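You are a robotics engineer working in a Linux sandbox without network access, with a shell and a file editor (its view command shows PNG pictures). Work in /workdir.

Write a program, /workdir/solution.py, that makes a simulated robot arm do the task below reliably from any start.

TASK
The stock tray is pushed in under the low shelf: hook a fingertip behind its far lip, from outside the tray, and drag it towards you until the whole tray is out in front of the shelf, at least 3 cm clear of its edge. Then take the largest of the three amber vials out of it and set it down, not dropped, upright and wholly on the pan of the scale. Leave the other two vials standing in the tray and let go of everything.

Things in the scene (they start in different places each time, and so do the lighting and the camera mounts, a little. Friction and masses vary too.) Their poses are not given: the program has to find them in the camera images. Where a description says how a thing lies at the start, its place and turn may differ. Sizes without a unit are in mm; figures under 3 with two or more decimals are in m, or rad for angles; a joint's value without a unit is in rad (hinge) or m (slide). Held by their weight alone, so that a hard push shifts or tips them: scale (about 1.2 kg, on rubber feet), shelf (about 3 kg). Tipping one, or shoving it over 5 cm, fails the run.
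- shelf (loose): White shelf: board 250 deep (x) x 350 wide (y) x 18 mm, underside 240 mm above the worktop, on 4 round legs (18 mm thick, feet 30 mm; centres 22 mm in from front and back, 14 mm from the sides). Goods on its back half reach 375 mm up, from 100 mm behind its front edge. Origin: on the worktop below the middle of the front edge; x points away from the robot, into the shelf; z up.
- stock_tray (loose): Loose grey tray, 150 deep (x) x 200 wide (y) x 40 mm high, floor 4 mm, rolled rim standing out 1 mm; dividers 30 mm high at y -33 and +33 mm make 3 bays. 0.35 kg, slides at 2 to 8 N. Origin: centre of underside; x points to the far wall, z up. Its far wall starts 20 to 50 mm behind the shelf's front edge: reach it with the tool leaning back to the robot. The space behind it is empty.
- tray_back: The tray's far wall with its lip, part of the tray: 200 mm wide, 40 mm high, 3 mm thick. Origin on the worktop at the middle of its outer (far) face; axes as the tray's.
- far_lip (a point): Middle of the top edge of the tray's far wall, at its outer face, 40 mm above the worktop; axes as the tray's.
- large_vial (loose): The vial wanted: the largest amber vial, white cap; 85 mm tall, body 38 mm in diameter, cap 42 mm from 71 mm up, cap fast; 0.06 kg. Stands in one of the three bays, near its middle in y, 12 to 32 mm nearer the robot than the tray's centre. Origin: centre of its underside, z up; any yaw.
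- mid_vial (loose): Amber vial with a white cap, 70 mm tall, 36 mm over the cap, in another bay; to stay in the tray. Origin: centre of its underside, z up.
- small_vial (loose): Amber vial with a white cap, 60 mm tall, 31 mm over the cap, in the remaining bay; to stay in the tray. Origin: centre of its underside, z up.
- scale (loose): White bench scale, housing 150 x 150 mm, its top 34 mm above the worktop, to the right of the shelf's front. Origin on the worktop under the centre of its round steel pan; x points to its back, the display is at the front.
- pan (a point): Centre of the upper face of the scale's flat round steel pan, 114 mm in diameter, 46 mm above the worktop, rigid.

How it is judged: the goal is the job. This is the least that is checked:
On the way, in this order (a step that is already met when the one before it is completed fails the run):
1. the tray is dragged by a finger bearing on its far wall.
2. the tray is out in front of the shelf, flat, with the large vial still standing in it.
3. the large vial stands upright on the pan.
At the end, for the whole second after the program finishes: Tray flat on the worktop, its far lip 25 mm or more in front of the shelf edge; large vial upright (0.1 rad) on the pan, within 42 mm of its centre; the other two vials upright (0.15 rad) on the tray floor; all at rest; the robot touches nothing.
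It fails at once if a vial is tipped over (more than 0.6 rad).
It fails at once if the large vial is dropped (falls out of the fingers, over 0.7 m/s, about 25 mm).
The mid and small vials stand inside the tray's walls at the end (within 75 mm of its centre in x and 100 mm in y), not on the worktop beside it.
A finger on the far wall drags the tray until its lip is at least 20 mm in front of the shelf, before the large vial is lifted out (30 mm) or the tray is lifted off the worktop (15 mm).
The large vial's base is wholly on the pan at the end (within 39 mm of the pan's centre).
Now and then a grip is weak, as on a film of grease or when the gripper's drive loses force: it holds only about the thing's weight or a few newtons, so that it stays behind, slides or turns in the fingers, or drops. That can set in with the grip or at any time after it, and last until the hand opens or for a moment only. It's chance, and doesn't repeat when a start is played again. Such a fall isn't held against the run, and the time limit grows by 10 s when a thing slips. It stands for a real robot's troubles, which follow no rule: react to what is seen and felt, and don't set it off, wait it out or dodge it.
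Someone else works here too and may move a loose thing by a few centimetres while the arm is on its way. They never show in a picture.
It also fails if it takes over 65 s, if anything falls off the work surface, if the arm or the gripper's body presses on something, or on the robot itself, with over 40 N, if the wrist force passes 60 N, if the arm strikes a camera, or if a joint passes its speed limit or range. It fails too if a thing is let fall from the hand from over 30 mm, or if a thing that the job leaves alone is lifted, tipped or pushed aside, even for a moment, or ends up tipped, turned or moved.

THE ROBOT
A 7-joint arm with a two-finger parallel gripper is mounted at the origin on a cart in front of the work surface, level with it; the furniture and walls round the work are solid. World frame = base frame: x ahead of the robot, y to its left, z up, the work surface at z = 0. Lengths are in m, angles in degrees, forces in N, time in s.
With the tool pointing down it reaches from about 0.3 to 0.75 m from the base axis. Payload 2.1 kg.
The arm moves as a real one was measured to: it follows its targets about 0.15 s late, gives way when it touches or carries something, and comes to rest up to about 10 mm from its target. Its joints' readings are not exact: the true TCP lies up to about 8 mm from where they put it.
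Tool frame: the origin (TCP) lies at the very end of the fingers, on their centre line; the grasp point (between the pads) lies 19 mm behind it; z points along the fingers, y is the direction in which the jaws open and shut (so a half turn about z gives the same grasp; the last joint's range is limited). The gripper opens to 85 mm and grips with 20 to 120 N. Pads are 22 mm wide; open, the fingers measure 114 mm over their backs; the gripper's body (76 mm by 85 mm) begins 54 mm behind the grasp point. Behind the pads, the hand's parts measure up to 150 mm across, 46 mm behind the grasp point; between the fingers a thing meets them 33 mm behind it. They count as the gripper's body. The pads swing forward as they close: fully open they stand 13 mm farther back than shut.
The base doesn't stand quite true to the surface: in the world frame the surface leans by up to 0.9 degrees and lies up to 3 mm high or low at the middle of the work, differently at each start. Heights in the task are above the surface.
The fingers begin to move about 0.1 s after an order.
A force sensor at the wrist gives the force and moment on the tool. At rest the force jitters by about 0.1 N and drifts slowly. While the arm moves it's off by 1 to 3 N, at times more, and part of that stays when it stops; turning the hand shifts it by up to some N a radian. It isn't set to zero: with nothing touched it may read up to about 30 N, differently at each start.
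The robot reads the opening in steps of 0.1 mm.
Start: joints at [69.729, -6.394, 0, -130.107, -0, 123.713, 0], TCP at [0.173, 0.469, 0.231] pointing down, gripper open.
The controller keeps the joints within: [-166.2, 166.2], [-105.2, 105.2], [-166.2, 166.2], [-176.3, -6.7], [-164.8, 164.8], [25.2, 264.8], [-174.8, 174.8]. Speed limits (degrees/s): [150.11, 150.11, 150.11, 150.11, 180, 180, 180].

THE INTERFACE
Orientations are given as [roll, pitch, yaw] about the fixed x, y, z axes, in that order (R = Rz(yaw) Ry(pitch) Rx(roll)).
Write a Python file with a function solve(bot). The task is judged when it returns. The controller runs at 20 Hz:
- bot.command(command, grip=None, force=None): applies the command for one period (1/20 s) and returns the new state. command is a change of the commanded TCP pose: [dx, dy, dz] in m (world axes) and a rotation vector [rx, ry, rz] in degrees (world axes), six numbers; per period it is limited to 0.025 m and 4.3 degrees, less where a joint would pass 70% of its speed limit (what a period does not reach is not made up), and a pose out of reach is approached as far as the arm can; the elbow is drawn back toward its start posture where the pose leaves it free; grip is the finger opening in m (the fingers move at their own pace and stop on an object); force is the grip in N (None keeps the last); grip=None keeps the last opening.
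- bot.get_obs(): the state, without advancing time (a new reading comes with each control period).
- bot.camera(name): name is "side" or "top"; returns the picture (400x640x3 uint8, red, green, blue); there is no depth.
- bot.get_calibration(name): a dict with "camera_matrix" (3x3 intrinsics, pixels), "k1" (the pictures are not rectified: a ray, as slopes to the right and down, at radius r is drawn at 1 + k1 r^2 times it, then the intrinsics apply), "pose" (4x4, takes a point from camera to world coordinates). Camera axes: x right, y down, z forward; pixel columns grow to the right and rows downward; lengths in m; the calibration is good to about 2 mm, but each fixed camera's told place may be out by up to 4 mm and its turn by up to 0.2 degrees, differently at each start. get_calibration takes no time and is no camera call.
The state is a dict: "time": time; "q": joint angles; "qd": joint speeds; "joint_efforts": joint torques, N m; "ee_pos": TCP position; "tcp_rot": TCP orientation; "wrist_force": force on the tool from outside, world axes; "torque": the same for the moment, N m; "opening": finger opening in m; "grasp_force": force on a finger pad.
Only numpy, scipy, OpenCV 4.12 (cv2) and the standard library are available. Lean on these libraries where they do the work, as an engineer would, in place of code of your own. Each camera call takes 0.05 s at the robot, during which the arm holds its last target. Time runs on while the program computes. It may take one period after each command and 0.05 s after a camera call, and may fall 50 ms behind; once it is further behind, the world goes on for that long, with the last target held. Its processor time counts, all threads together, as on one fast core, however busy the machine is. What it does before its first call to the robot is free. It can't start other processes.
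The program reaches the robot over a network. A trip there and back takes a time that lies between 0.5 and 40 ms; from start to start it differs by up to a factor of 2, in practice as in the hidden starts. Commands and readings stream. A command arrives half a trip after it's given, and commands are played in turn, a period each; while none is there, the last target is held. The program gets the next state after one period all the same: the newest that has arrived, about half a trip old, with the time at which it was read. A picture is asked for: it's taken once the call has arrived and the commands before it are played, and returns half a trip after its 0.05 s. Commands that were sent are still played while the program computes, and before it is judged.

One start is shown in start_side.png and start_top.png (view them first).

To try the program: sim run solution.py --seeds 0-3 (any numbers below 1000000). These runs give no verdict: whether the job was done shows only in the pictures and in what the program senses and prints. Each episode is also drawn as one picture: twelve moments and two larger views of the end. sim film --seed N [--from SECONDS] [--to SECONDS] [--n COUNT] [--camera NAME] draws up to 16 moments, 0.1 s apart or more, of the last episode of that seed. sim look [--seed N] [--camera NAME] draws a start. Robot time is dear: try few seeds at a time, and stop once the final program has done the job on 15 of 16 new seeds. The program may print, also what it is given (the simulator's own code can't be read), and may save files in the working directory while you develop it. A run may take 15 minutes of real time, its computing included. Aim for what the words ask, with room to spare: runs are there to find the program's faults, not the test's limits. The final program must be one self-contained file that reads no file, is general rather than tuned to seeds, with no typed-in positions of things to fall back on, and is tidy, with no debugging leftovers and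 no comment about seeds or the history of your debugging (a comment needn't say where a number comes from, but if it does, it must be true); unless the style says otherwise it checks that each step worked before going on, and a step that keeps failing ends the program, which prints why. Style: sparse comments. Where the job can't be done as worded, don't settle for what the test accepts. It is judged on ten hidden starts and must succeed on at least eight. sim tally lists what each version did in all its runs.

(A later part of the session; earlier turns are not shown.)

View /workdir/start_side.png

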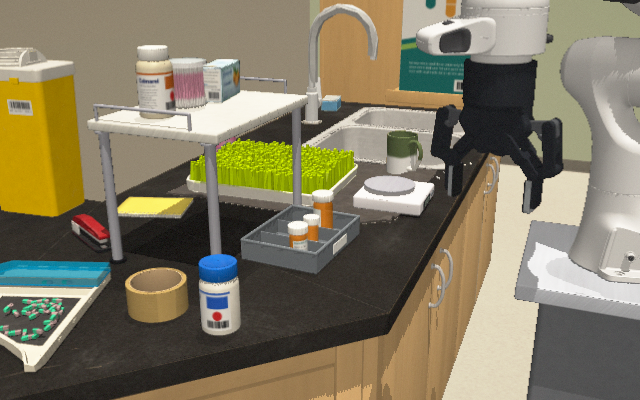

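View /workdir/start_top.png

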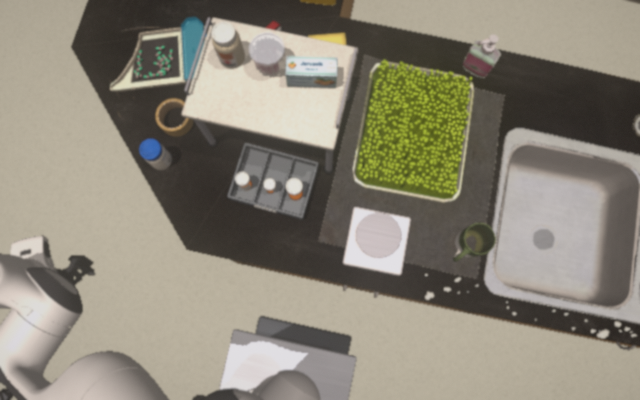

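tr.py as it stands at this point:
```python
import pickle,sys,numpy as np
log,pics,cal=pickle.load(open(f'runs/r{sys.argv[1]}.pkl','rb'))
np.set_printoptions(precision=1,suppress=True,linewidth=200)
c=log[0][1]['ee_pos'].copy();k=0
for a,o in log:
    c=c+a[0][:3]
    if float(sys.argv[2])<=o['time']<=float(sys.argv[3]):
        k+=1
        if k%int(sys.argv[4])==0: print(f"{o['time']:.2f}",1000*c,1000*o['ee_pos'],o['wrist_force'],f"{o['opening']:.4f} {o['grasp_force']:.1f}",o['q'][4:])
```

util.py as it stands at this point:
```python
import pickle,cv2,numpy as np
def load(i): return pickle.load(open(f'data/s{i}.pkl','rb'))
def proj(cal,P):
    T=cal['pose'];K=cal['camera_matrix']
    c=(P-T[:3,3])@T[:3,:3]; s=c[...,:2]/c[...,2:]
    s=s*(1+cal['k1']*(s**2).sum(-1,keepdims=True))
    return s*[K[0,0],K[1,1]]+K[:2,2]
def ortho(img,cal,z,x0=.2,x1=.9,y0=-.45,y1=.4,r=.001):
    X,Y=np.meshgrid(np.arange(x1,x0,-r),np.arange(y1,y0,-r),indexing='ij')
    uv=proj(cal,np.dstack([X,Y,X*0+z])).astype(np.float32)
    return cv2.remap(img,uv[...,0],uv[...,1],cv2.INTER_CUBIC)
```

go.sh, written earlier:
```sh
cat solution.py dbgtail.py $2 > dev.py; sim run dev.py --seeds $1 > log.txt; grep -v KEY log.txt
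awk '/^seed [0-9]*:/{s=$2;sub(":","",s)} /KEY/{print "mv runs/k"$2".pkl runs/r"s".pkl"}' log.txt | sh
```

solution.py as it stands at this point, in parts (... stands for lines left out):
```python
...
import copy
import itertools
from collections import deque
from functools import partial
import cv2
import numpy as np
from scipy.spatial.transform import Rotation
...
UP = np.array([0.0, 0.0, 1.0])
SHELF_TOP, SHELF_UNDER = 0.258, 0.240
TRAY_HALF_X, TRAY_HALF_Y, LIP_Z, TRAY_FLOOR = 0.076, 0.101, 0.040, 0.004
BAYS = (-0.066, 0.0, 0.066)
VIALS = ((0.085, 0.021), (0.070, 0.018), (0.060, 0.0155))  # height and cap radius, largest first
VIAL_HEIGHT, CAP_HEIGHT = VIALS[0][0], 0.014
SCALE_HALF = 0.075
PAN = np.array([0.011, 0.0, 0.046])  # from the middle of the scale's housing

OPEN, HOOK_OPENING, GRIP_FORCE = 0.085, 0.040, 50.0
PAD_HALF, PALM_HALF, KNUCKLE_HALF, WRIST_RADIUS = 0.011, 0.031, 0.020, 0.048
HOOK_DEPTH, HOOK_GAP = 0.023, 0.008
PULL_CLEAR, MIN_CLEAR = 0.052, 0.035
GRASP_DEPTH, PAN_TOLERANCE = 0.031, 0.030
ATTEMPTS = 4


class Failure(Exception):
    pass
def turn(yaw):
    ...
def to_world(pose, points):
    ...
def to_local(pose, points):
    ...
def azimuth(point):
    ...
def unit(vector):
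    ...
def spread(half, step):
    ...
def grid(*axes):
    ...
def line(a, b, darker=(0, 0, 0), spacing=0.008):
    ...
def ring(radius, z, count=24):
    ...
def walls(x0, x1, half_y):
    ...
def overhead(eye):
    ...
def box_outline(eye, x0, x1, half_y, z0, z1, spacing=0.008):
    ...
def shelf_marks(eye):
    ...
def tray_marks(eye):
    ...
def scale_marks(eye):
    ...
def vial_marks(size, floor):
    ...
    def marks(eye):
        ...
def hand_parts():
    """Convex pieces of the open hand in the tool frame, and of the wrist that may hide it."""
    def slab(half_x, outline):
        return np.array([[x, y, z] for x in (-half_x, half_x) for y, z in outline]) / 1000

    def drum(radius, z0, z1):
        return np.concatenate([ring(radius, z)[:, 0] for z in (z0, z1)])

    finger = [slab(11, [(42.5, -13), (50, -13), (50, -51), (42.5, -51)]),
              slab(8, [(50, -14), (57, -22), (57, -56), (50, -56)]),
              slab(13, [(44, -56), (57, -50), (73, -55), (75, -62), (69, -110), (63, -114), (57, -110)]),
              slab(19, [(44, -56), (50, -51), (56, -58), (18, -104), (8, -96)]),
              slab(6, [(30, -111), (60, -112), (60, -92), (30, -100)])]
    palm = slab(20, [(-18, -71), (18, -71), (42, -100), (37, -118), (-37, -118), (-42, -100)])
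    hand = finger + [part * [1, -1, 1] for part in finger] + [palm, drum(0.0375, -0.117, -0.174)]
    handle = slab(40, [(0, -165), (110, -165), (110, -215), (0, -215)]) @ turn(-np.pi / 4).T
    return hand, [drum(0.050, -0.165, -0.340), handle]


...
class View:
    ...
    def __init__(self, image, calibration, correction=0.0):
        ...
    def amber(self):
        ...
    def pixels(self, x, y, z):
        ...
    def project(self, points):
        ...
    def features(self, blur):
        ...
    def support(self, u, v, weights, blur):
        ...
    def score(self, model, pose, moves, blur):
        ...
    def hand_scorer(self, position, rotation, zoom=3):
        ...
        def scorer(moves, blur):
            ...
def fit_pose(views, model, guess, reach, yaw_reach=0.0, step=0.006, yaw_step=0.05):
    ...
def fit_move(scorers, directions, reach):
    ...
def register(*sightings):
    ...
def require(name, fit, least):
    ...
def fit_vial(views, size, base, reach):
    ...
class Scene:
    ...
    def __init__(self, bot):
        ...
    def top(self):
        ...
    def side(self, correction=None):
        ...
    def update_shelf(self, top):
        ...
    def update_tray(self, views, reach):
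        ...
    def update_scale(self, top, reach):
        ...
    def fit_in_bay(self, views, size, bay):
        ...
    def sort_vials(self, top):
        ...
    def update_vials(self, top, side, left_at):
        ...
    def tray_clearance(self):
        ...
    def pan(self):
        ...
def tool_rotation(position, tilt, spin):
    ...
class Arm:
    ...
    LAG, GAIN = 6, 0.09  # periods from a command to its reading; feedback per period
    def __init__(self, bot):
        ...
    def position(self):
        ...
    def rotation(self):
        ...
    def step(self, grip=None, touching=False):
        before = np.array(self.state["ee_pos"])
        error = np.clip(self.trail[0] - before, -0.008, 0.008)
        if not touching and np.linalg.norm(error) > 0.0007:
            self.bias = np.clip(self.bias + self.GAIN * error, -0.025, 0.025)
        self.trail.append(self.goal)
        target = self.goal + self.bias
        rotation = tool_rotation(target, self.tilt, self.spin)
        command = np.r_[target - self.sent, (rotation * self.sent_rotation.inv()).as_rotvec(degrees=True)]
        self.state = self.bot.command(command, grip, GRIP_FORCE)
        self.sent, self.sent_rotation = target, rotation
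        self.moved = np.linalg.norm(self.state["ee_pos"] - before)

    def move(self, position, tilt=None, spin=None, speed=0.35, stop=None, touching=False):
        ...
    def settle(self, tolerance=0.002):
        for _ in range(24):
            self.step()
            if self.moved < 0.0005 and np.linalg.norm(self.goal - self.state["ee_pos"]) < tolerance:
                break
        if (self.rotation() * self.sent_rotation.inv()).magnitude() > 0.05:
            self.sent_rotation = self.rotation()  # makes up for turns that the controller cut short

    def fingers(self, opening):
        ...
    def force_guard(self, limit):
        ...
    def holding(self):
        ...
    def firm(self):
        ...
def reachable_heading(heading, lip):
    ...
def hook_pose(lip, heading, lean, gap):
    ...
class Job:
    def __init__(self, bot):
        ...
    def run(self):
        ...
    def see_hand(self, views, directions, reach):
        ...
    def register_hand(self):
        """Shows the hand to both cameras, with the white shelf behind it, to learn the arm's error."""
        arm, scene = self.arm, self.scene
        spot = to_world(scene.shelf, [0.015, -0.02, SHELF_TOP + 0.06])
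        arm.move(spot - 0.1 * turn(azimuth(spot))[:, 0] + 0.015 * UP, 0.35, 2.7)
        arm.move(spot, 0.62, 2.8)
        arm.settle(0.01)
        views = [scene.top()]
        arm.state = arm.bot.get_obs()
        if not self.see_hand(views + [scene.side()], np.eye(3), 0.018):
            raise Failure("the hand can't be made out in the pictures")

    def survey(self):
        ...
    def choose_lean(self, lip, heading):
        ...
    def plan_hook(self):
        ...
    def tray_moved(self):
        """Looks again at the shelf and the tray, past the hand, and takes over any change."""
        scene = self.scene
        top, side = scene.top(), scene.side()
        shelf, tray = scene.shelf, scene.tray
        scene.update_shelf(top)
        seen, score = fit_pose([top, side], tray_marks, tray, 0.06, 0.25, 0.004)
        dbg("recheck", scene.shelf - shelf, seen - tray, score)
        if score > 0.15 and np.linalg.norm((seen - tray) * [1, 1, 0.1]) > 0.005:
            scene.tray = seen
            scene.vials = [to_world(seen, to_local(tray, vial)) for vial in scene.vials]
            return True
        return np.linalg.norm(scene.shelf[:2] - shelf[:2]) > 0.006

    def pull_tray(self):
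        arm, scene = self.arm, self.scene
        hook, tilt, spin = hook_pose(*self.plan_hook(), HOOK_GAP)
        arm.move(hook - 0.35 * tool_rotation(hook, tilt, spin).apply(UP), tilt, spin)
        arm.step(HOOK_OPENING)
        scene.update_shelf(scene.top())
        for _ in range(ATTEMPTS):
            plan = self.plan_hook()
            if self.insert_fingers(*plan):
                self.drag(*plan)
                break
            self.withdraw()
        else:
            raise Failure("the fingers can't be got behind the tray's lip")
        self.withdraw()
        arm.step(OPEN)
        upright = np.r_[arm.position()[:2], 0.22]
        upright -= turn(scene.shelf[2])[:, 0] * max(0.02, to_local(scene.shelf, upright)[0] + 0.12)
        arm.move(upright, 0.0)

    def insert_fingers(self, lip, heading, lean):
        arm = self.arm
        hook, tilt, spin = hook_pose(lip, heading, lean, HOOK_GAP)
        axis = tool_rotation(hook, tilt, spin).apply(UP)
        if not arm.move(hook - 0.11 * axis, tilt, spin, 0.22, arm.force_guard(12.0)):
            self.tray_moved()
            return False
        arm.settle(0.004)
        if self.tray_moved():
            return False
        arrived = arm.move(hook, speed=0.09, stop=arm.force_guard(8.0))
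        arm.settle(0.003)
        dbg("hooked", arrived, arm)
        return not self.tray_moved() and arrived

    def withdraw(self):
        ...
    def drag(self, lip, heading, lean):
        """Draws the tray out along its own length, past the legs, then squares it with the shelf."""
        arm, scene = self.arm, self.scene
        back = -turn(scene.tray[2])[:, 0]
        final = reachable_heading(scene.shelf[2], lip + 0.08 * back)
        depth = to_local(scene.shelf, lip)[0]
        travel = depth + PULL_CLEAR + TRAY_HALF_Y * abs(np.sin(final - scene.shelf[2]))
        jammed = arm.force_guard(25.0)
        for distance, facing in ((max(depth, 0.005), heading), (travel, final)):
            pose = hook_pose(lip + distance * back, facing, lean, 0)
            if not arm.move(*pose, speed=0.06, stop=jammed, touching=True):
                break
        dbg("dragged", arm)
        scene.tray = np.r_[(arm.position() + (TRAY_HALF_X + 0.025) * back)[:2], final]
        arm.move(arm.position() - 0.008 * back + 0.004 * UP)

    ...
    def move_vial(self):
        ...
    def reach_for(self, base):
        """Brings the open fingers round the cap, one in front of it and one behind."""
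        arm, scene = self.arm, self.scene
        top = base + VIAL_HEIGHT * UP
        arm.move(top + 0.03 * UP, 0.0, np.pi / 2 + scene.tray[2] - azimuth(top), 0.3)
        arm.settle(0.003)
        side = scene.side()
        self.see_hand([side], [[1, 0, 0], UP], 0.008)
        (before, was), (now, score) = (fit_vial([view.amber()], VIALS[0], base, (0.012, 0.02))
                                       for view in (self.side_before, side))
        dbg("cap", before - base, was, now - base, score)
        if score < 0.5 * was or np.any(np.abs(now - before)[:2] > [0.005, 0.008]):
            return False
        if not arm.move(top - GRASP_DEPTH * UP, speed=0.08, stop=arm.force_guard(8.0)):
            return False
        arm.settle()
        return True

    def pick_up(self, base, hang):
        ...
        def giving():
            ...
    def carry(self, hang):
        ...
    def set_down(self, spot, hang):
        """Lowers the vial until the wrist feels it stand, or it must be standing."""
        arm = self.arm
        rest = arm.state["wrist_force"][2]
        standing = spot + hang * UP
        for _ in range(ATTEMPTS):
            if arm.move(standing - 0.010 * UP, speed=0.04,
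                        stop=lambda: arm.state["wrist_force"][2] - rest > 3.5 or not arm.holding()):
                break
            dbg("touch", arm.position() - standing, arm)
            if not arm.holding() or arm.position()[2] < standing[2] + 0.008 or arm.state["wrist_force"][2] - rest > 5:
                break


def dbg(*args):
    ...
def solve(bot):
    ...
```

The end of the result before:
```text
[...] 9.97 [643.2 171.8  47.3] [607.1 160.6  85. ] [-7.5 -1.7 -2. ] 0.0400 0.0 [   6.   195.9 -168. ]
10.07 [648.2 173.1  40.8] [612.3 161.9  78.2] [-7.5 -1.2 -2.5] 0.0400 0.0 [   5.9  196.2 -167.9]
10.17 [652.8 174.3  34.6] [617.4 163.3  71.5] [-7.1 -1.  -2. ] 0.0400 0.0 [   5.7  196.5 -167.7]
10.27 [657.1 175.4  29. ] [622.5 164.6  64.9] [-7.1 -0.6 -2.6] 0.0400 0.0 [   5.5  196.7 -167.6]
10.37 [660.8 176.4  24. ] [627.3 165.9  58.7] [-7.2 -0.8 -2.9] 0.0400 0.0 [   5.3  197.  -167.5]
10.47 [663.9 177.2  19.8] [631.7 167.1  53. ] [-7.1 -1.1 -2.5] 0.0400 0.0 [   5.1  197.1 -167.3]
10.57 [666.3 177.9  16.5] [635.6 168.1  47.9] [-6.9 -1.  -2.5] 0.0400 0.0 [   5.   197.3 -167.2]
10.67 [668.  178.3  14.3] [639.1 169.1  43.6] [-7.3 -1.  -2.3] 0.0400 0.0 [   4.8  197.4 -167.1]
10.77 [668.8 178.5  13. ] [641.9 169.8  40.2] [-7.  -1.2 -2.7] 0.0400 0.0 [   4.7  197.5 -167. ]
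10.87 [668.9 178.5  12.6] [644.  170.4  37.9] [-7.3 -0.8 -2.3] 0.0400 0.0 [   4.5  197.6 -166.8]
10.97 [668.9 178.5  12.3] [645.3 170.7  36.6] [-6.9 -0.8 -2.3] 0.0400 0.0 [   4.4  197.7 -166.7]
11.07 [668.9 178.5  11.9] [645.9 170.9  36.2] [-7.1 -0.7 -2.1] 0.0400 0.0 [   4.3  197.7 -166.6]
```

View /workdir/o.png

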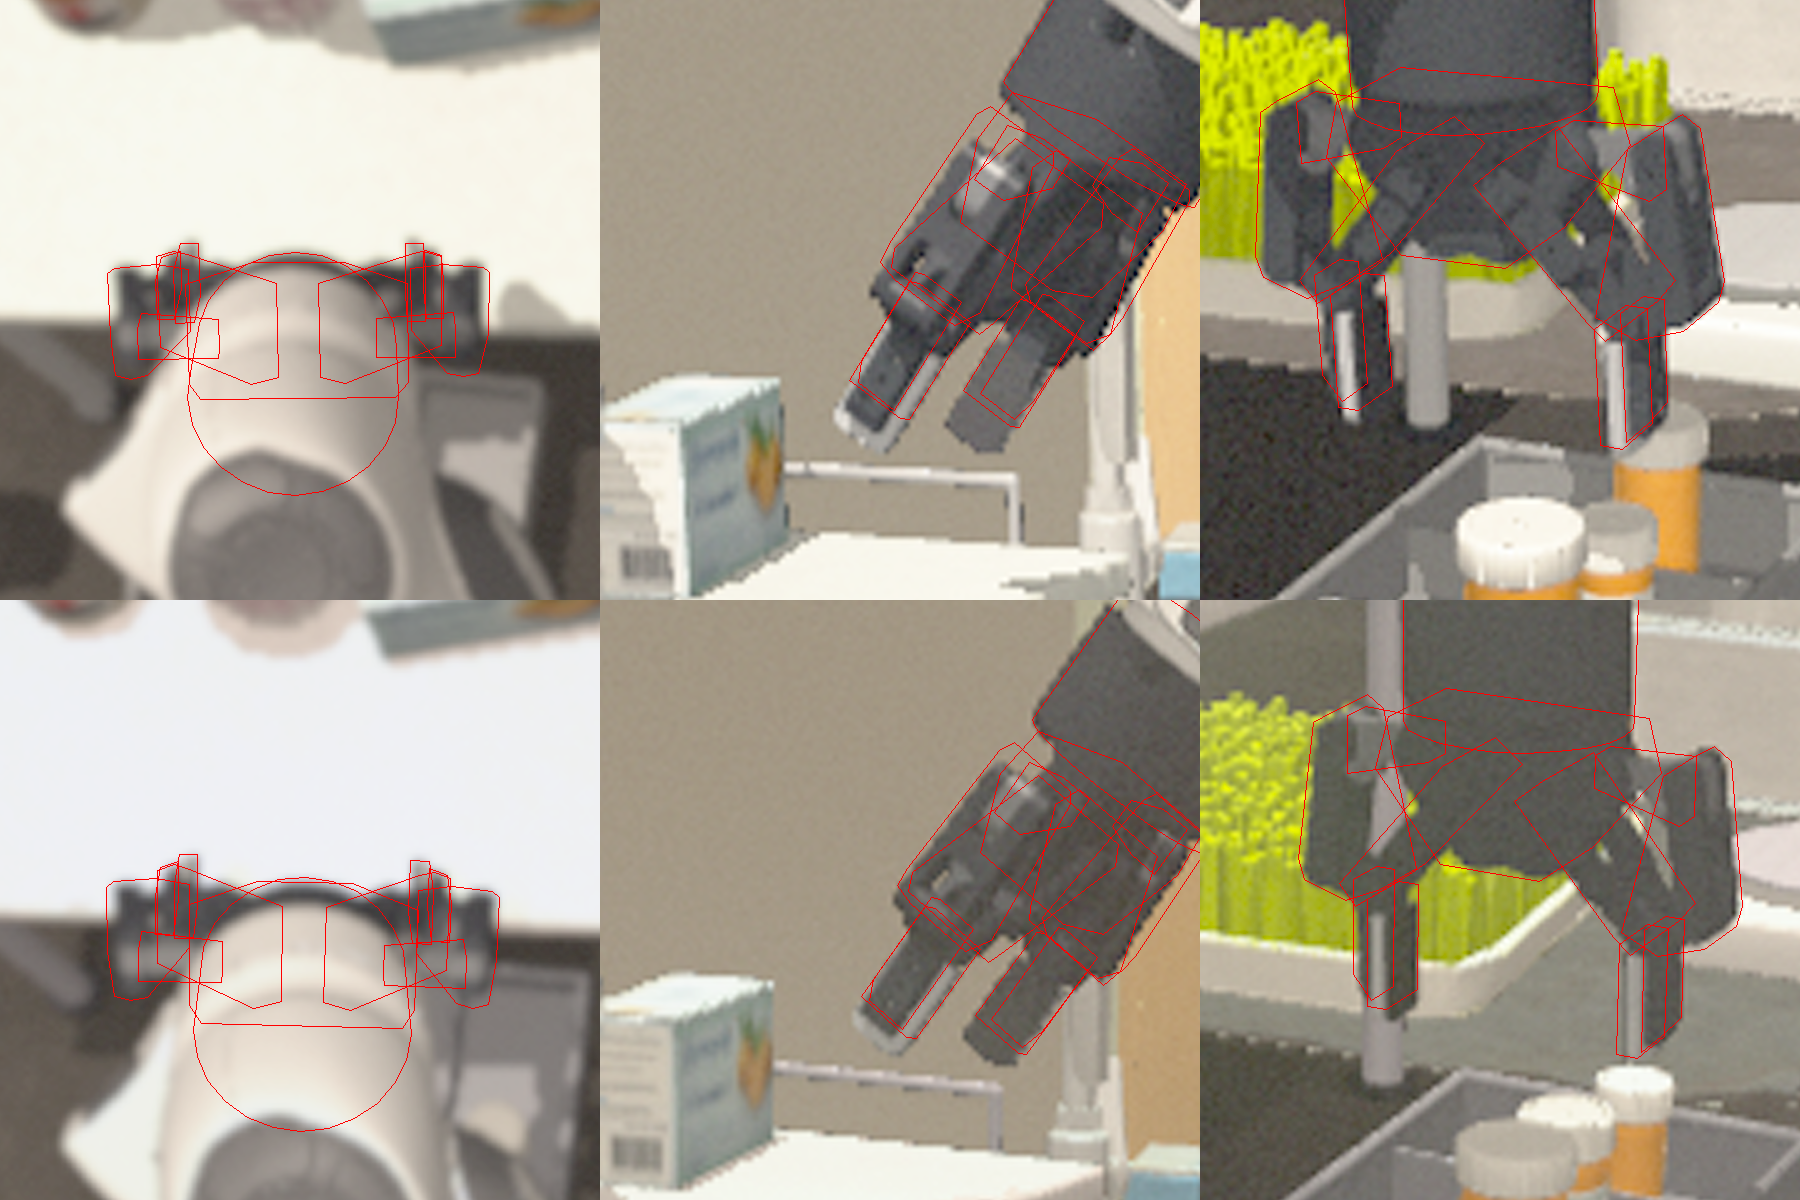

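```bash
cd /workdir; sed -i "s/o\['q'\]\[4:\]/o['q']/" tr.py; python tr.py 4 4.3 9 2; python tr.py 2 4.3 8.2 4
```

```bash
cd /workdir; cat > hopt.py <<'E'
import pickle,sys
import solution as SS
from solution import *
from util import load
np.set_printoptions(precision=1,suppress=True,linewidth=200)
class B:
    def __init__(s,d):s.d=d
    def camera(s,n):return s.d[n]
    def get_calibration(s,n):return s.d[n+'_cal']
D=[]
for sd,t2,y in((2,38,-2.5),(3,22.6,-6),(4,38.3,-1.5),(5,38.4,-2.5),(1,24.4,.5),(0,23.8,-1.5)):
    log,pics,cal=pickle.load(open(f'runs/r{sd}.pkl','rb'));S=Scene(B(load(sd)))
    for t in(4.5,t2):
        _,im,o=min([p for p in pics if p[0]=='side'],key=lambda p:abs(p[2]['time']-t));D.append((View(im,cal['side'],S.side_correction),o['ee_pos']+[0,y/1000,0],Rotation.from_euler('xyz',o['tcp_rot'],True)))
def mkparts(P):
    def slab(half_x, outline): return np.array([[x, y, z] for x in (-half_x, half_x) for y, z in outline]) / 1000
    def drum(radius, z0, z1): return np.concatenate([ring(radius, z)[:, 0] for z in (z0, z1)])
    finger = [slab(P['px'], [(P['py'], -13), (50, -13), (50, -51), (P['py'], -51)]),
              slab(P['bx'], [(50, -14), (P['by'], -22), (P['by'], -56), (50, -56)]),
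              slab(P['kx'], [(44, -56), (57, P['kb']), (P['ky']-2, P['kb']-5), (P['ky'], P['kb']-12), (P['ky2'], P['kt']+4), (63, P['kt']), (57, P['kt']+4)]),
              slab(P['ix'], [(44, P['iz']), (50, P['iz']+5), (56, P['iz']-2), (18, -104), (8, -96)]),
              slab(6, [(30, P['ct']), (60, P['ct']), (60, -92), (30, -100)])]
    palm = slab(P['mx'], [(-18, P['mz']), (18, P['mz']), (42, -100), (35, -122), (-35, -122), (-42, -100)])
    hand = finger + [part * [1, -1, 1] for part in finger] + [palm, drum(0.0375, P['dz']/1000, -0.174)]
    handle = slab(40, [(0, -165), (110, -165), (110, -215), (0, -215)]) @ turn(-np.pi / 4).T
    r=hand, [drum(0.050, -0.165, -0.340), handle];return lambda:r
def ev(P):
    SS.hand_parts=mkparts(P);R=[fit_move([v.hand_scorer(p,r)],[[1,0,0],UP],.014) for v,p,r in D]
    return np.mean([r[1] for r in R]),np.array([r[0][[0,2]]*1000 for r in R]).reshape(-1,4)
P=dict(px=11,py=42.5,bx=8,by=57,kx=13,kb=-50,ky=75,ky2=69,kt=-114,ix=19,iz=-56,ct=-111,mx=20,mz=-71,dz=-121)
best,o=ev(P);print(best,o)
for it in range(3):
  for k in P:
    for d in(-3,-1,1,3):
        Q=dict(P);Q[k]+=d;s,o2=ev(Q)
        if s>best+.001:best,P,o=s,Q,o2
print(best,P,'\n',o)
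E
time python hopt.py
```

```text
4.63 [582.7 161.1 322.2] [586.3 162.6 321.7] [-7.  -0.8 -2.4] 0.0854 0.0 [  39.3  -12.8  -24.1 -137.2  -13.5  159.9 -150.1]
4.73 [562.6 154.7 320.8] [586.1 162.4 321.5] [-6.6 -0.9 -1.9] 0.0854 0.0 [  39.1  -12.8  -23.9 -137.3  -13.5  159.9 -150.1]
4.83 [533.6 145.5 319.3] [582.7 161.  317.5] [-5.2 -0.1 -1.1] 0.0854 0.0 [  38.1  -13.   -23.  -137.9  -13.5  159.9 -150.1]
4.93 [501.6 135.4 318.6] [570.2 156.8 310.5] [-5.8  0.  -3. ] 0.0854 0.0 [  36.2  -14.5  -21.3 -140.2  -13.8  159.9 -150.1]
5.03 [472.5 126.3 318.9] [547.6 148.6 306.6] [-5.9 -0.1 -3.6] 0.0854 0.0 [  33.7  -18.3  -19.3 -144.4  -15.3  160.  -149.6]
5.13 [451.8 120.  319.7] [518.8 139.1 308.6] [-6.1  0.3 -2.7] 0.0854 0.0 [  31.   -24.2  -17.3 -149.8  -16.9  159.9 -149.1]
5.23 [443.7 117.7 320.4] [488.8 131.5 313.7] [-7.  -1.3 -3.5] 0.0854 0.0 [  28.8  -31.1  -15.7 -155.3  -17.8  159.7 -149. ]
5.42 [442.8 117.3 319.9] [448.  122.9 319.8] [-9.1 -1.4 -2.6] 0.0798 0.0 [  26.5  -41.3  -13.8 -162.3  -18.2  158.  -149. ]
5.53 [446.2 117.5 315.6] [441.8 121.6 320.9] [-8.  -1.1 -2.5] 0.0662 0.0 [  26.1  -43.   -13.5 -163.5  -18.2  157.8 -149. ]
5.62 [450.8 117.8 308.2] [440.9 120.8 319. ] [-7.3 -0.8 -2.1] 0.0516 0.0 [  25.9  -43.   -13.4 -163.7  -18.2  157.8 -149. ]
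5.72 [457.3 118.7 298.5] [441.  119.6 314.3] [-7.  -1.1 -1.2] 0.0402 0.0 [  25.8  -42.4  -13.4 -163.7  -18.2  157.8 -149. ]
5.83 [465.9 120.5 286.8] [442.9 118.6 307. ] [-7.7 -1.3 -1.7] 0.0400 0.0 [  25.5  -41.2  -13.4 -163.7  -18.2  158.5 -149. ]
5.92 [476.3 123.  273.5] [447.9 118.8 298. ] [-7.7 -1.6 -2. ] 0.0400 0.0 [  25.1  -39.   -13.4 -163.7  -18.2  160.6 -149. ]
6.03 [487.9 126.  258.7] [454.8 120.  285.9] [-7.3 -1.3 -1.8] 0.0400 0.0 [  24.6  -35.9  -13.3 -163.7  -18.2  163.7 -149. ]
6.12 [500.6 129.4 243.1] [463.1 121.8 271.8] [-7.9 -1.3 -2.9] 0.0400 0.0 [  24.1  -32.1  -13.1 -163.5  -18.2  167.3 -149. ]
6.22 [513.9 133.  227.1] [473.7 123.9 257.5] [-6.9 -0.5 -2.3] 0.0400 0.0 [  23.5  -27.7  -12.7 -162.8  -18.2  171.  -149. ]
6.33 [527.2 136.8 210.8] [486.2 126.3 243. ] [-8.1 -0.8 -2.5] 0.0400 0.0 [  22.8  -22.9  -12.2 -161.5  -18.2  174.5 -149. ]
6.42 [540.  140.6 194.8] [499.7 129.3 227.6] [-7.3 -0.9 -3.3] 0.0400 0.0 [  21.9  -17.8  -11.3 -159.8  -18.2  177.9 -148.7]
6.53 [551.9 144.3 179.4] [513.4 132.8 211.3] [-6.6 -0.8 -2.4] 0.0400 0.0 [  20.4  -12.6   -9.7 -157.8  -18.2  181.  -148.3]
6.62 [562.6 147.6 165.4] [526.7 136.4 195.2] [-6.6 -0.5 -2.9] 0.0400 0.0 [  16.5   -7.6   -5.7 -155.7  -18.2  183.7 -147.8]
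6.72 [571.7 150.4 153.1] [536.8 140.7 182. ] [-7.4  0.3 -3.3] 0.0400 0.0 [   9.2   -3.9    2.2 -154.   -16.2  185.6 -148.5]
6.83 [579.6 152.7 142.3] [544.6 144.1 175.8] [-7.  -0.1 -3. ] 0.0400 0.0 [   1.7   -1.7   11.3 -153.    -8.6  186.8 -154. ]
6.92 [586.2 154.4 133.4] [551.1 145.  173.8] [-6.6 -0.2 -1.4] 0.0400 0.0 [  -0.7   -0.4   15.9 -152.1    2.4  187.5 -162.9]
7.03 [591.  155.9 127.4] [555.4 146.2 168.7] [-7.1 -0.9 -1.4] 0.0400 0.0 [   1.4    1.2   15.2 -151.2    9.   188.1 -168.7]
7.12 [593.5 156.9 124.4] [559.6 148.3 160.1] [-7.  -1.2 -2.9] 0.0400 0.0 [   3.9    3.2   13.1 -150.2   10.4  189.  -170.2]
7.22 [595.  157.5 123. ] [564.6 149.4 151.7] [-7.3 -1.1 -2.8] 0.0400 0.0 [   5.5    5.2   11.4 -149.2   10.4  189.9 -170.3]
7.33 [596.4 158.1 121.5] [569.1 150.1 146.2] [-6.4 -0.8 -2.4] 0.0400 0.0 [   6.5    6.7   10.4 -148.4   10.4  190.6 -170.4]
7.42 [597.9 158.7 120.1] [572.2 151.  144.1] [-7.  -0.7 -2.6] 0.0400 0.0 [   7.2    7.5    9.7 -147.8   10.4  190.9 -170.4]
7.53 [599.3 159.2 118.7] [573.9 151.8 143.8] [-7.1 -0.9 -2.3] 0.0400 0.0 [   7.7    7.8    9.2 -147.5   10.4  191.  -170.4]
7.62 [600.6 159.5 117.2] [574.9 152.3 143.7] [-7.2 -0.7 -2.2] 0.0400 0.0 [   8.2    7.9    8.8 -147.3   10.4  191.  -170.4]
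7.72 [601.7 159.7 115.8] [575.8 152.4 142.8] [-7.1 -0.9 -2.2] 0.0400 0.0 [   8.6    8.2    8.4 -147.1   10.4  191.  -170.4]
7.83 [602.7 159.9 114.3] [576.8 152.4 141.4] [-7.  -1.  -2.4] 0.0400 0.0 [   8.9    8.5    8.  -146.9   10.4  191.  -170.4]
7.92 [603.5 160.1 112.9] [578.  152.5 139.7] [-7.1 -0.4 -2.3] 0.0400 0.0 [   9.2    8.9    7.7 -146.7   10.3  191.2 -170.4]
8.03 [604.  160.3 111.5] [579.1 152.5 138. ] [-7.2 -0.7 -2.1] 0.0400 0.0 [   9.4    9.3    7.4 -146.5   10.   191.4 -170.4]
8.12 [604.4 160.5 110. ] [580.1 152.6 136.4] [-7.1 -1.  -2.3] 0.0400 0.0 [   9.6    9.7    7.1 -146.3    9.8  191.5 -170.4]
8.22 [604.6 160.7 108.6] [580.7 152.6 134.9] [-6.9 -0.8 -2.1] 0.0400 0.0 [   9.8   10.     6.9 -146.1    9.5  191.7 -170.4]
8.32 [604.7 160.9 107.1] [581.2 152.7 133.5] [-7.1 -0.6 -2.2] 0.0400 0.0 [   9.9   10.3    6.7 -146.     9.3  191.9 -170.4]
8.43 [604.7 161.1 105.7] [581.4 152.9 132. ] [-7.5 -0.8 -2.3] 0.0400 0.0 [  10.1   10.5    6.5 -146.     9.   192.1 -170.2]
8.53 [604.7 161.2 104.3] [581.5 153.1 130.6] [-7.5 -0.9 -2.4] 0.0400 0.0 [  10.2   10.8    6.3 -145.9    8.7  192.3 -170. ]
8.97 [605.1 161.4 102.4] [582.2 153.5 127.7] [-6.9 -1.  -2.2] 0.0400 0.0 [  10.5   11.4    5.9 -145.8    8.1  192.8 -169.5]
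4.61 [569.3 180.2 318.5] [590.6 184.5 320.9] [-0.4 -2.3 -9.6] 0.0854 0.0 [  41.4  -10.8  -24.3 -135.5  -11.7  160.  -151.3]
4.81 [509.8 167.3 309.9] [574.4 181.8 307.9] [  1.8  -0.7 -10.8] 0.0854 0.0 [  38.5  -12.3  -21.4 -138.9  -12.3  161.2 -150.8]
5.01 [455.3 155.2 304.8] [521.7 170.7 296.4] [ -0.4  -2.9 -12.2] 0.0854 0.0 [  33.   -20.9  -16.6 -149.8  -16.6  164.5 -147.1]
5.21 [440.4 151.4 305.2] [461.6 159.1 296.9] [ -2.1  -2.9 -11.9] 0.0854 0.0 [  28.8  -33.4  -12.9 -161.3  -18.5  165.3 -145.4]
5.49 [446.3 152.7 298.2] [436.7 152.1 302.5] [ -0.6  -1.9 -10.4] 0.0591 0.0 [  27.3  -40.4  -11.9 -166.3  -18.6  165.3 -145.3]
5.69 [459.4 157.1 279.4] [439.3 152.1 296.7] [-0.8 -2.  -9.9] 0.0400 0.0 [  27.   -39.   -11.9 -166.3  -18.6  166.4 -145.3]
5.89 [479.7 164.3 252.8] [448.9 155.1 277.7] [-0.7 -3.1 -9.9] 0.0400 0.0 [  25.9  -34.   -11.3 -166.3  -18.8  171.5 -145. ]
6.09 [505.3 173.4 222.5] [466.9 160.3 251.8] [ -2.1  -2.6 -10. ] 0.0400 0.0 [  23.6  -25.6   -9.3 -164.9  -19.   178.5 -144.2]
6.29 [532.  183.4 190.8] [493.2 168.1 222.9] [ -0.6  -2.3 -10.2] 0.0400 0.0 [  17.6  -15.3   -3.2 -161.3  -19.   185.2 -143.3]
6.49 [556.1 192.6 161.6] [518.9 179.7 189.4] [ -0.3  -1.7 -10.2] 0.0400 0.0 [   4.1   -5.4   12.8 -157.2  -10.   190.5 -148.8]
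6.69 [575.5 198.9 138.4] [542.8 189.7 162.9] [ -0.8  -1.6 -11.3] 0.0400 0.0 [   0.9    3.3   20.1 -152.7    7.6  194.4 -163.9]
6.89 [587.5 202.7 123.3] [562.8 195.8 139.1] [-0.4 -2.1 -9.7] 0.0400 0.0 [   3.4   10.2   18.1 -148.5   11.2  197.  -168.3]
7.09 [590.9 203.7 118.8] [576.1 199.8 122.2] [ -0.6  -2.  -10.8] 0.0400 0.0 [   6.2   14.6   15.3 -145.5   11.2  198.6 -168.6]
7.29 [591.7 203.9 117.4] [581.6 201.4 117.5] [ -1.   -2.2 -10.3] 0.0400 0.0 [   7.8   16.    13.7 -144.4   11.2  199.1 -168.6]
7.49 [592.  204.2 115.7] [582.6 200.9 117.7] [ -1.   -2.  -10.4] 0.0400 0.0 [   8.8   16.    12.7 -144.3   11.3  199.1 -168.6]
7.69 [592.2 204.7 114.1] [582.5 200.4 116.8] [ -1.   -2.  -10.4] 0.0400 0.0 [   9.6   16.1   11.8 -144.3   11.   199.1 -168.6]
8.18 [593.3 205.6 112. ] [582.8 200.7 114.7] [ -0.9  -2.1 -10.3] 0.0400 0.0 [  10.7   16.4   10.6 -144.2   10.2  199.4 -168.1]
```

```text
0.5356099 [[-0.5 -3.   2.  -2.5]
 [-5.5  4.  -4.5  4. ]
 [-6.  -4.5 -4.  -3. ]
 [-5.5 -2.5 -5.  -0.5]
 [-7.5  0.  -4.5 -2. ]
 [-0.5 -3.   1.5 -3. ]]
0.6176031 {'px': 7, 'py': 41.5, 'bx': 7, 'by': 57, 'kx': 10, 'kb': -50, 'ky': 75, 'ky2': 69, 'kt': -114, 'ix': 15, 'iz': -53, 'ct': -111, 'mx': 10, 'mz': -71, 'dz': -122} 
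 [[ 1.  -3.   1.5 -3. ]
 [-4.   3.5 -4.5  3. ]
 [-4.5 -5.  -4.  -4. ]
 [-5.  -1.5 -4.5 -2. ]
 [-5.5 -1.5 -4.5 -2.5]
 [ 1.  -4.   1.5 -4. ]]

real	0m21.165s
user	0m16.013s
sys	0m5.670s
```

```bash
cd /workdir; python - <<'E'
s=open('solution.py').read()
def rep(a,b):
    global s
    assert s.count(a)>=1,a
    s=s.replace(a,b)
a=s.index("    finger = [slab(11");b=s.index("    handle = slab(")
s=s[:a]+'''    finger = [slab(7, [(42, -13), (50, -13), (57, -22), (57, -56), (42, -51)]),
              slab(10, [(44, -56), (57, -50), (73, -55), (75, -62), (69, -110), (63, -114), (57, -110)]),
              slab(15, [(44, -53), (50, -48), (56, -55), (18, -104), (8, -96)]),
              slab(6, [(30, -111), (60, -111), (60, -92), (30, -100)])]
    palm = slab(10, [(-18, -71), (18, -71), (42, -100), (35, -122), (-35, -122), (-42, -100)])
    hand = finger + [part * [1, -1, 1] for part in finger] + [palm, drum(0.0375, -0.122, -0.174)]
'''+s[b:]
rep("Convex pieces of the open hand in the tool frame,","Convex pieces of what looks black of the open hand, in the tool frame,")
rep('''        error = np.clip(self.trail[0] - before, -0.008, 0.008)
        if not touching and np.linalg.norm(error) > 0.0007:
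            self.bias = np.clip(self.bias + self.GAIN * error, -0.025, 0.025)
''','''        limit = 0.025 if np.allclose(self.trail[0], self.goal) else 0.008
        error = np.clip(self.trail[0] - before, -limit, limit) * [1, 1, not touching]
        if np.linalg.norm(error) > 0.0007:
            self.bias = np.clip(self.bias + self.GAIN * error, -0.08, 0.08)
''')
rep("        for _ in range(24):\n            self.step()","        for _ in range(36):\n            self.step()")
rep('''        views = [scene.top()]
        arm.state = arm.bot.get_obs()
        if not self.see_hand(views + [scene.side()], np.eye(3), 0.018):
            raise Failure("the hand can't be made out in the pictures")
''','''        top, side = scene.top(), scene.side()
        arm.state = arm.bot.get_obs()
        radial = turn(azimuth(spot))[:, 0]
        if not (self.see_hand([top, side], np.eye(3), 0.018) and self.see_hand([side], [radial, UP], 0.012)):
            raise Failure("the hand can't be made out in the pictures")
''')
rep("self.see_hand([side], [[1, 0, 0], UP], 0.008)","self.see_hand([side], [turn(azimuth(top))[:, 0], UP], 0.008)")
rep('''        arm.move(hook - 0.35 * tool_rotation(hook, tilt, spin).apply(UP), tilt, spin)''','''        arm.move(hook - 0.35 * tool_rotation(hook, tilt, spin).apply(UP), tilt, spin - SPIN_RESERVE)''')
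rep("arm.move(hook - 0.11 * axis, tilt, spin, 0.22,","arm.move(hook - 0.11 * axis, tilt, spin - SPIN_RESERVE, 0.17,")
rep("arrived = arm.move(hook, speed=0.09,","arrived = arm.move(hook, tilt, spin, 0.09,")
rep("PULL_CLEAR, MIN_CLEAR","SPIN_RESERVE = 0.15  # left to the last joint while the wrist straightens\nPULL_CLEAR, MIN_CLEAR")
rep("travel = depth + PULL_CLEAR + TRAY_HALF_Y * abs(np.sin(final - scene.shelf[2]))","travel = max(depth + PULL_CLEAR + TRAY_HALF_Y * abs(np.sin(final - scene.shelf[2])), 0.025)")
rep("standing - 0.010 * UP, speed=0.04","standing - 0.010 * UP, speed=0.03")
rep("HOOK_DEPTH, HOOK_GAP = 0.023","HOOK_DEPTH, HOOK_GAP = 0.025")
open('solution.py','w').write(s)
E
sh go.sh 6-9 | grep -v room
```

```text
seed 6: ran (37.83 s, 1.22 s of it while the program computed)
  peaks (forces smoothed over 0.04 s; joint_speed as a share of its limit): {'wrist_N': 5.7, 'joint_speed': 0.51}
  printed:
    4.4 hand [err [-1.6 -0.1  3.2] off [0. 0. 0.] q [  40.  -14.  -25. -139.  -15.  160. -149.] F [-5.2  9.   0.5] op 0.0854 gf 0.0 rot 0.9] [-0.0035 -0.002  -0.0025] 0.5488
    4.4 hand [err [-1.6 -0.1  3.2] off [-3.5 -2.  -2.5] q [  40.  -14.  -25. -139.  -15.  160. -149.] F [-5.2  9.   0.5] op 0.0854 gf 0.0 rot 0.9] [0.0005 0.0001 0.    ] 0.6349
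    8.1 recheck [0. 0. 0.] [ 0.      0.0006 -0.008 ] 0.3391
    10.3 hooked True [err [-0.2 -0.3  2.3] off [-3.  -1.9 -2.5] q [  15.   34.    3. -131.    3.  203. -167.] F [-5.4  8.7  0.5] op 0.0400 gf 0.0 rot 2.5]
    10.6 recheck [0. 0. 0.] [ 0.     0.    -0.012] 0.3030
    13.7 dragged [err [ 1.9 -0.7  4.1] off [-3.  -1.9 -2.5] q [  19.   30.    3. -148.    2.  218. -166.] F [-2.4  8.7  4.8] op 0.0400 gf 2.4 rot 0.5]
    20.1 survey 0.0457 [ 0.4416  0.1915 -0.0008] [ 0.5654  0.18   -0.0228] [ 0.437  -0.2314  0.046 ] [array([-0.03 ,  0.072]), array([-0.0328, -0.0708]), array([-0.0208, -0.0028])]
    22.5 hand [err [-1.5  0.7  1.1] off [-3.  -1.9 -2.5] q [  32.    3.    1. -137.    1.  139.  -57.] F [-4.5  9.9  1.2] op 0.0850 gf 0.0 rot 1.3] [ 0.0008  0.0005 -0.001 ] 0.6167
    22.5 cap [ 0.0012 -0.0036  0.    ] 0.7226 [ 0.0012 -0.0036  0.    ] 0.7163
    25.0 closed [err [0.7 0.  1.3] off [-2.2 -1.3 -3.5] q [  32.   10.    0. -138.    1.  148.  -57.] F [-4.5  9.8  3.3] op 0.0395 gf 50.4 rot 1.6]
    30.0 scale [ 0.    -0.004  0.03 ] 0.5620
    31.6 touch [ 0.0008 -0.0001 -0.0013] [err [ 0.8 -0.2  0.3] off [-2.2 -1.3 -3.5] q [ -16.    6.  -11. -137.    1.  142.  -57.] F [-3.3  8.8  1.3] op 0.0395 gf 50.3 rot 1.2]
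    31.6 letgo [err [ 0.8 -0.2  0.3] off [-2.2 -1.3 -3.5] q [ -16.    6.  -11. -137.    1.  142.  -57.] F [-3.3  8.8  1.3] op 0.0395 gf 50.3 rot 1.2]
    36.5 cands [(array([0.4017, 0.2331, 0.004 ]), 0.29), (array([ 0.439 , -0.2334,  0.046 ]), 0.45)]
    36.5 survey 0.0458 [ 0.4416  0.1923 -0.0008] [ 0.5654  0.18   -0.0228] [ 0.437  -0.2314  0.046 ] [array([-0.0023, -0.4257]), array([-0.0328, -0.0712]), array([-0.0208, -0.0032])]
    done: the tray is 46 mm clear of the shelf and the large vial stands 3 mm from the pan's centre
seed 7: ran (37.59 s, 1.26 s of it while the program computed)
  peaks (forces smoothed over 0.04 s; joint_speed as a share of its limit): {'wrist_N': 5.61, 'joint_speed': 0.52}
  printed:
    4.5 hand [err [-0.3 -0.1  3.3] off [0. 0. 0.] q [  40.  -15.  -24. -139.  -15.  160. -149.] F [ 0.7 -6.7  0.2] op 0.0854 gf 0.0 rot 0.9] [-0.0025 -0.0005 -0.0035] 0.4881
    4.5 hand [err [-0.3 -0.1  3.3] off [-2.5 -0.5 -3.5] q [  40.  -15.  -24. -139.  -15.  160. -149.] F [ 0.7 -6.7  0.2] op 0.0854 gf 0.0 rot 0.9] [ 0.001   0.0003 -0.0005] 0.5497
    8.4 recheck [0. 0. 0.] [-0.0006 -0.001   0.    ] 0.3745
    10.6 hooked True [err [ 0.5 -0.3  2.2] off [-1.5 -0.2 -4. ] q [  20.   32.    1. -129.    3.  193. -165.] F [ 0.5 -6.7  0.6] op 0.0400 gf 0.0 rot 2.4]
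    10.9 recheck [0. 0. 0.] [-0.001  -0.0006  0.    ] 0.3265
    13.8 dragged [err [ 1.6 -0.8  1.9] off [-1.5 -0.2 -4. ] q [  22.   27.    2. -145.    2.  208. -161.] F [ 2.8 -7.3  4.1] op 0.0400 gf 2.0 rot 0.8]
    20.1 survey 0.0459 [ 0.4357  0.2295 -0.0102] [ 0.56    0.1916 -0.0522] [ 0.4333 -0.185   0.046 ] [array([-0.0188, -0.0014]), array([-0.014 , -0.0653]), array([-0.026 ,  0.0665])]
    22.6 hand [err [-0.8  0.4  0.8] off [-1.5 -0.2 -4. ] q [  32.    0.   -3. -140.    1.  140.  -60.] F [ 1.9 -6.6  1. ] op 0.0850 gf 0.0 rot 1.2] [0.0004 0.0002 0.    ] 0.5943
    22.6 cap [0.0008 0.0004 0.    ] 0.5559 [0.0008 0.0004 0.    ] 0.5549
    25.1 closed [err [0.5 0.6 1.7] off [-1.1  0.  -4. ] q [  31.    8.   -2. -141.    1.  148.  -60.] F [ 1.6 -6.8  2.3] op 0.0395 gf 50.3 rot 1.3]
    29.6 scale [-0.0006  0.      0.004 ] 0.4200
    31.4 touch [ 0.0016 -0.0006 -0.0044] [err [0.3 0.  0.1] off [-1.1  0.  -4. ] q [ -13.    3.  -10. -141.   -0.  143.  -60.] F [ 1.6 -7.1  4.9] op 0.0395 gf 50.7 rot 1.2]
    31.4 letgo [err [0.3 0.  0.1] off [-1.1  0.  -4. ] q [ -13.    3.  -10. -141.   -0.  143.  -60.] F [ 1.6 -7.1  4.9] op 0.0395 gf 50.7 rot 1.2]
    36.2 cands [(array([0.4105, 0.2043, 0.004 ]), 0.27), (array([ 0.4353, -0.1822,  0.046 ]), 0.43)]
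    36.2 survey 0.0459 [ 0.4357  0.2295 -0.0102] [ 0.56    0.1916 -0.0522] [ 0.4333 -0.185   0.046 ] [array([ 0.0038, -0.4116]), array([-0.014 , -0.0653]), array([-0.026 ,  0.0665])]
    done: the tray is 46 mm clear of the shelf and the large vial stands 3 mm from the pan's centre
seed 8: ran (38.01 s, 1.19 s of it while the program computed)
  peaks (forces smoothed over 0.04 s; joint_speed as a share of its limit): {'wrist_N': 5.57, 'joint_speed': 0.59}; upsets: ['scale was moved 16 mm at 28.5 s']
  printed:
    4.5 hand [err [-1.6 -0.1  3.6] off [0. 0. 0.] q [  39.  -16.  -25. -140.  -16.  160. -148.] F [2.  1.2 6.9] op 0.0854 gf 0.0 rot 0.9] [-0.004  -0.0025 -0.0005] 0.5169
    4.5 hand [err [-1.6 -0.1  3.6] off [-4.  -2.5 -0.5] q [  39.  -16.  -25. -140.  -16.  160. -148.] F [2.  1.2 6.9] op 0.0854 gf 0.0 rot 0.9] [ 0.001   0.0003 -0.0005] 0.5884
    8.2 recheck [0. 0. 0.] [-0.0006  0.      0.    ] 0.3802
    10.3 hooked True [err [-0.1 -0.3  2.4] off [-3.  -2.2 -1. ] q [  13.   31.    4. -134.    4.  201. -167.] F [2.1 1.2 6.9] op 0.0400 gf 0.0 rot 2.4]
    10.7 recheck [0. 0. 0.] [-0.0006  0.      0.    ] 0.3427
    13.5 dragged [err [ 1.8 -0.9  3.2] off [-3.  -2.2 -1. ] q [  17.   28.    3. -149.    2.  214. -165.] F [ 4.2  1.3 11. ] op 0.0400 gf 2.1 rot 0.4]
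    19.8 survey 0.0468 [ 0.4369  0.1768 -0.043 ] [ 0.5616  0.1708 -0.063 ] [ 0.4187 -0.2329  0.046 ] [array([-0.0213,  0.0679]), array([-0.0248, -0.0011]), array([-0.0293, -0.0633])]
    22.1 hand [err [-1.5  0.8  1.1] off [-3.  -2.2 -1. ] q [  30.    2.    1. -138.    1.  139.  -57.] F [0.4 0.2 6.1] op 0.0850 gf 0.0 rot 1.3] [0.0009 0.0005 0.001 ] 0.5637
    22.1 cap [ 0.0012 -0.0032  0.    ] 0.5162 [ 0.0012 -0.0024  0.    ] 0.5163
    24.7 closed [err [0.9 0.  1.3] off [-2.2 -1.7  0. ] q [  30.   10.    0. -139.    1.  148.  -57.] F [0.4 0.2 7.2] op 0.0392 gf 50.2 rot 1.6]
    29.6 scale [0.007  0.0114 0.022 ] 0.4719
    30.3 scale [0. 0. 0.] 0.4646
    31.8 touch [ 0.0011 -0.0007  0.0005] [err [ 0.2 -0.1  0. ] off [-2.2 -1.7  0. ] q [ -18.    4.   -9. -140.   -0.  142.  -57.] F [-1.6  1.8 10.5] op 0.0392 gf 50.4 rot 1.1]
    31.8 letgo [err [ 0.2 -0.1  0. ] off [-2.2 -1.7  0. ] q [ -18.    4.   -9. -140.   -0.  142.  -57.] F [-1.6  1.8 10.5] op 0.0392 gf 50.4 rot 1.1]
    36.6 cands [(array([0.3838, 0.2547, 0.004 ]), 0.21), (array([ 0.4276, -0.2217,  0.046 ]), 0.37)]
    36.6 fit large vial 0.3715
    36.6 survey 0.0468 [ 0.4369  0.1768 -0.043 ] [ 0.5616  0.1708 -0.063 ] [ 0.4276 -0.2197  0.046 ] [array([ 0.0078, -0.3985]), array([-0.0248, -0.0011]), array([-0.0293, -0.0633])]
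    done: the tray is 47 mm clear of the shelf and the large vial stands 2 mm from the pan's centre
seed 9: ran (39.98 s, 1.16 s of it while the program computed)
  peaks (forces smoothed over 0.04 s; joint_speed as a share of its limit): {'wrist_N': 9.6, 'joint_speed': 0.61}; upsets: ['scale was moved 22 mm at 30.9 s']
  printed:
    4.4 hand [err [-1.5  0.   3.3] off [0. 0. 0.] q [  40.  -13.  -25. -137.  -14.  160. -150.] F [-5.  -1.4 -5.5] op 0.0854 gf 0.0 rot 0.9] [0.001 0.    0.001] 0.5074
    4.4 hand [err [-1.5  0.   3.3] off [1. 0. 1.] q [  40.  -13.  -25. -137.  -14.  160. -150.] F [-5.  -1.4 -5.5] op 0.0854 gf 0.0 rot 0.9] [ 0.0015  0.0004 -0.0005] 0.5730
    8.2 recheck [0. 0. 0.] [-0.0006  0.0006  0.    ] 0.4013
    10.4 hooked True [err [-0.2  0.1  2.4] off [2.5 0.4 0.5] q [  19.   34.    1. -128.    1.  199. -170.] F [-5.  -1.5 -5.7] op 0.0400 gf 0.0 rot 2.5]
    10.7 recheck [0. 0. 0.] [0.    0.    0.008] 0.3564
    13.6 dragged [err [ 2.2 -0.6  4.3] off [2.5 0.4 0.5] q [  20.   30.    2. -146.    1.  215. -167.] F [-2.6 -1.8 -0.7] op 0.0400 gf 2.5 rot 1.0]
    20.0 survey 0.0409 [0.4518 0.2008 0.091 ] [0.5754 0.174  0.033 ] [ 0.4674 -0.1206  0.046 ] [array([-0.027 , -0.0627]), array([-0.0338,  0.0699]), array([-0.0322, -0.0011])]
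    22.6 hand [err [-0.8  0.3  1.2] off [2.5 0.4 0.5] q [  25.   -3.   -7. -146.   -1.  141.  -77.] F [-3.7 -2.2 -5.5] op 0.0850 gf 0.0 rot 1.0] [0.0005 0.0002 0.0015] 0.5839
    22.6 cap [ 0.002 -0.006  0.   ] 0.5954 [ 0.0032 -0.0072  0.    ] 0.5894
    25.2 closed [err [0.7 0.5 1.2] off [2.9 0.5 2. ] q [  21.    6.   -3. -146.   -1.  151.  -77.] F [-3.8 -2.  -3.8] op 0.0396 gf 50.4 rot 1.2]
    25.5 giving [err [0.2 0.1 0.2] off [2.9 0.5 2. ] q [  21.    6.   -3. -146.   -1.  151.  -77.] F [-4.2 -2.4 -5.9] op 0.0406 gf 1.8 rot 1.2]
    28.8 closed [err [0.3 0.3 0.9] off [2.9 0.5 2. ] q [  20.    5.   -2. -148.   -1.  153.  -77.] F [-3.9 -2.2 -6. ] op 0.0391 gf 50.2 rot 0.6]
    31.9 scale [-0.019  -0.0114  0.028 ] 0.5545
    32.6 scale [ 0.0006 -0.0013  0.    ] 0.5413
    34.1 touch [-0.0049  0.0008  0.0022] [err [ 1.6 -0.4  0.4] off [2.9 0.5 2. ] q [  -9.    1.   -7. -144.   -1.  144.  -78.] F [-3.2 -2.9 -4.9] op 0.0391 gf 50.3 rot 0.9]
    34.1 letgo [err [ 1.6 -0.4  0.4] off [2.9 0.5 2. ] q [  -9.    1.   -7. -144.   -1.  144.  -78.] F [-3.2 -2.9 -4.9] op 0.0391 gf 50.3 rot 0.9]
    38.6 cands [(array([0.487 , 0.1143, 0.004 ]), 0.23), (array([ 0.4432, -0.1304,  0.046 ]), 0.4)]
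    38.6 survey 0.0409 [0.4518 0.2008 0.091 ] [0.5754 0.174  0.033 ] [ 0.4484 -0.1312  0.046 ] [array([-0.0387, -0.3291]), array([-0.0338,  0.0699]), array([-0.0322, -0.0011])]
    done: the tray is 41 mm clear of the shelf and the large vial stands 5 mm from the pan's centre
seed 6 drawn, picture: /workdir/pics/film_27_6.png
seed 7 drawn, picture: /workdir/pics/film_27_7.png
seed 8 drawn, picture: /workdir/pics/film_27_8.png
seed 9 drawn, picture: /workdir/pics/film_27_9.png
4 run
```

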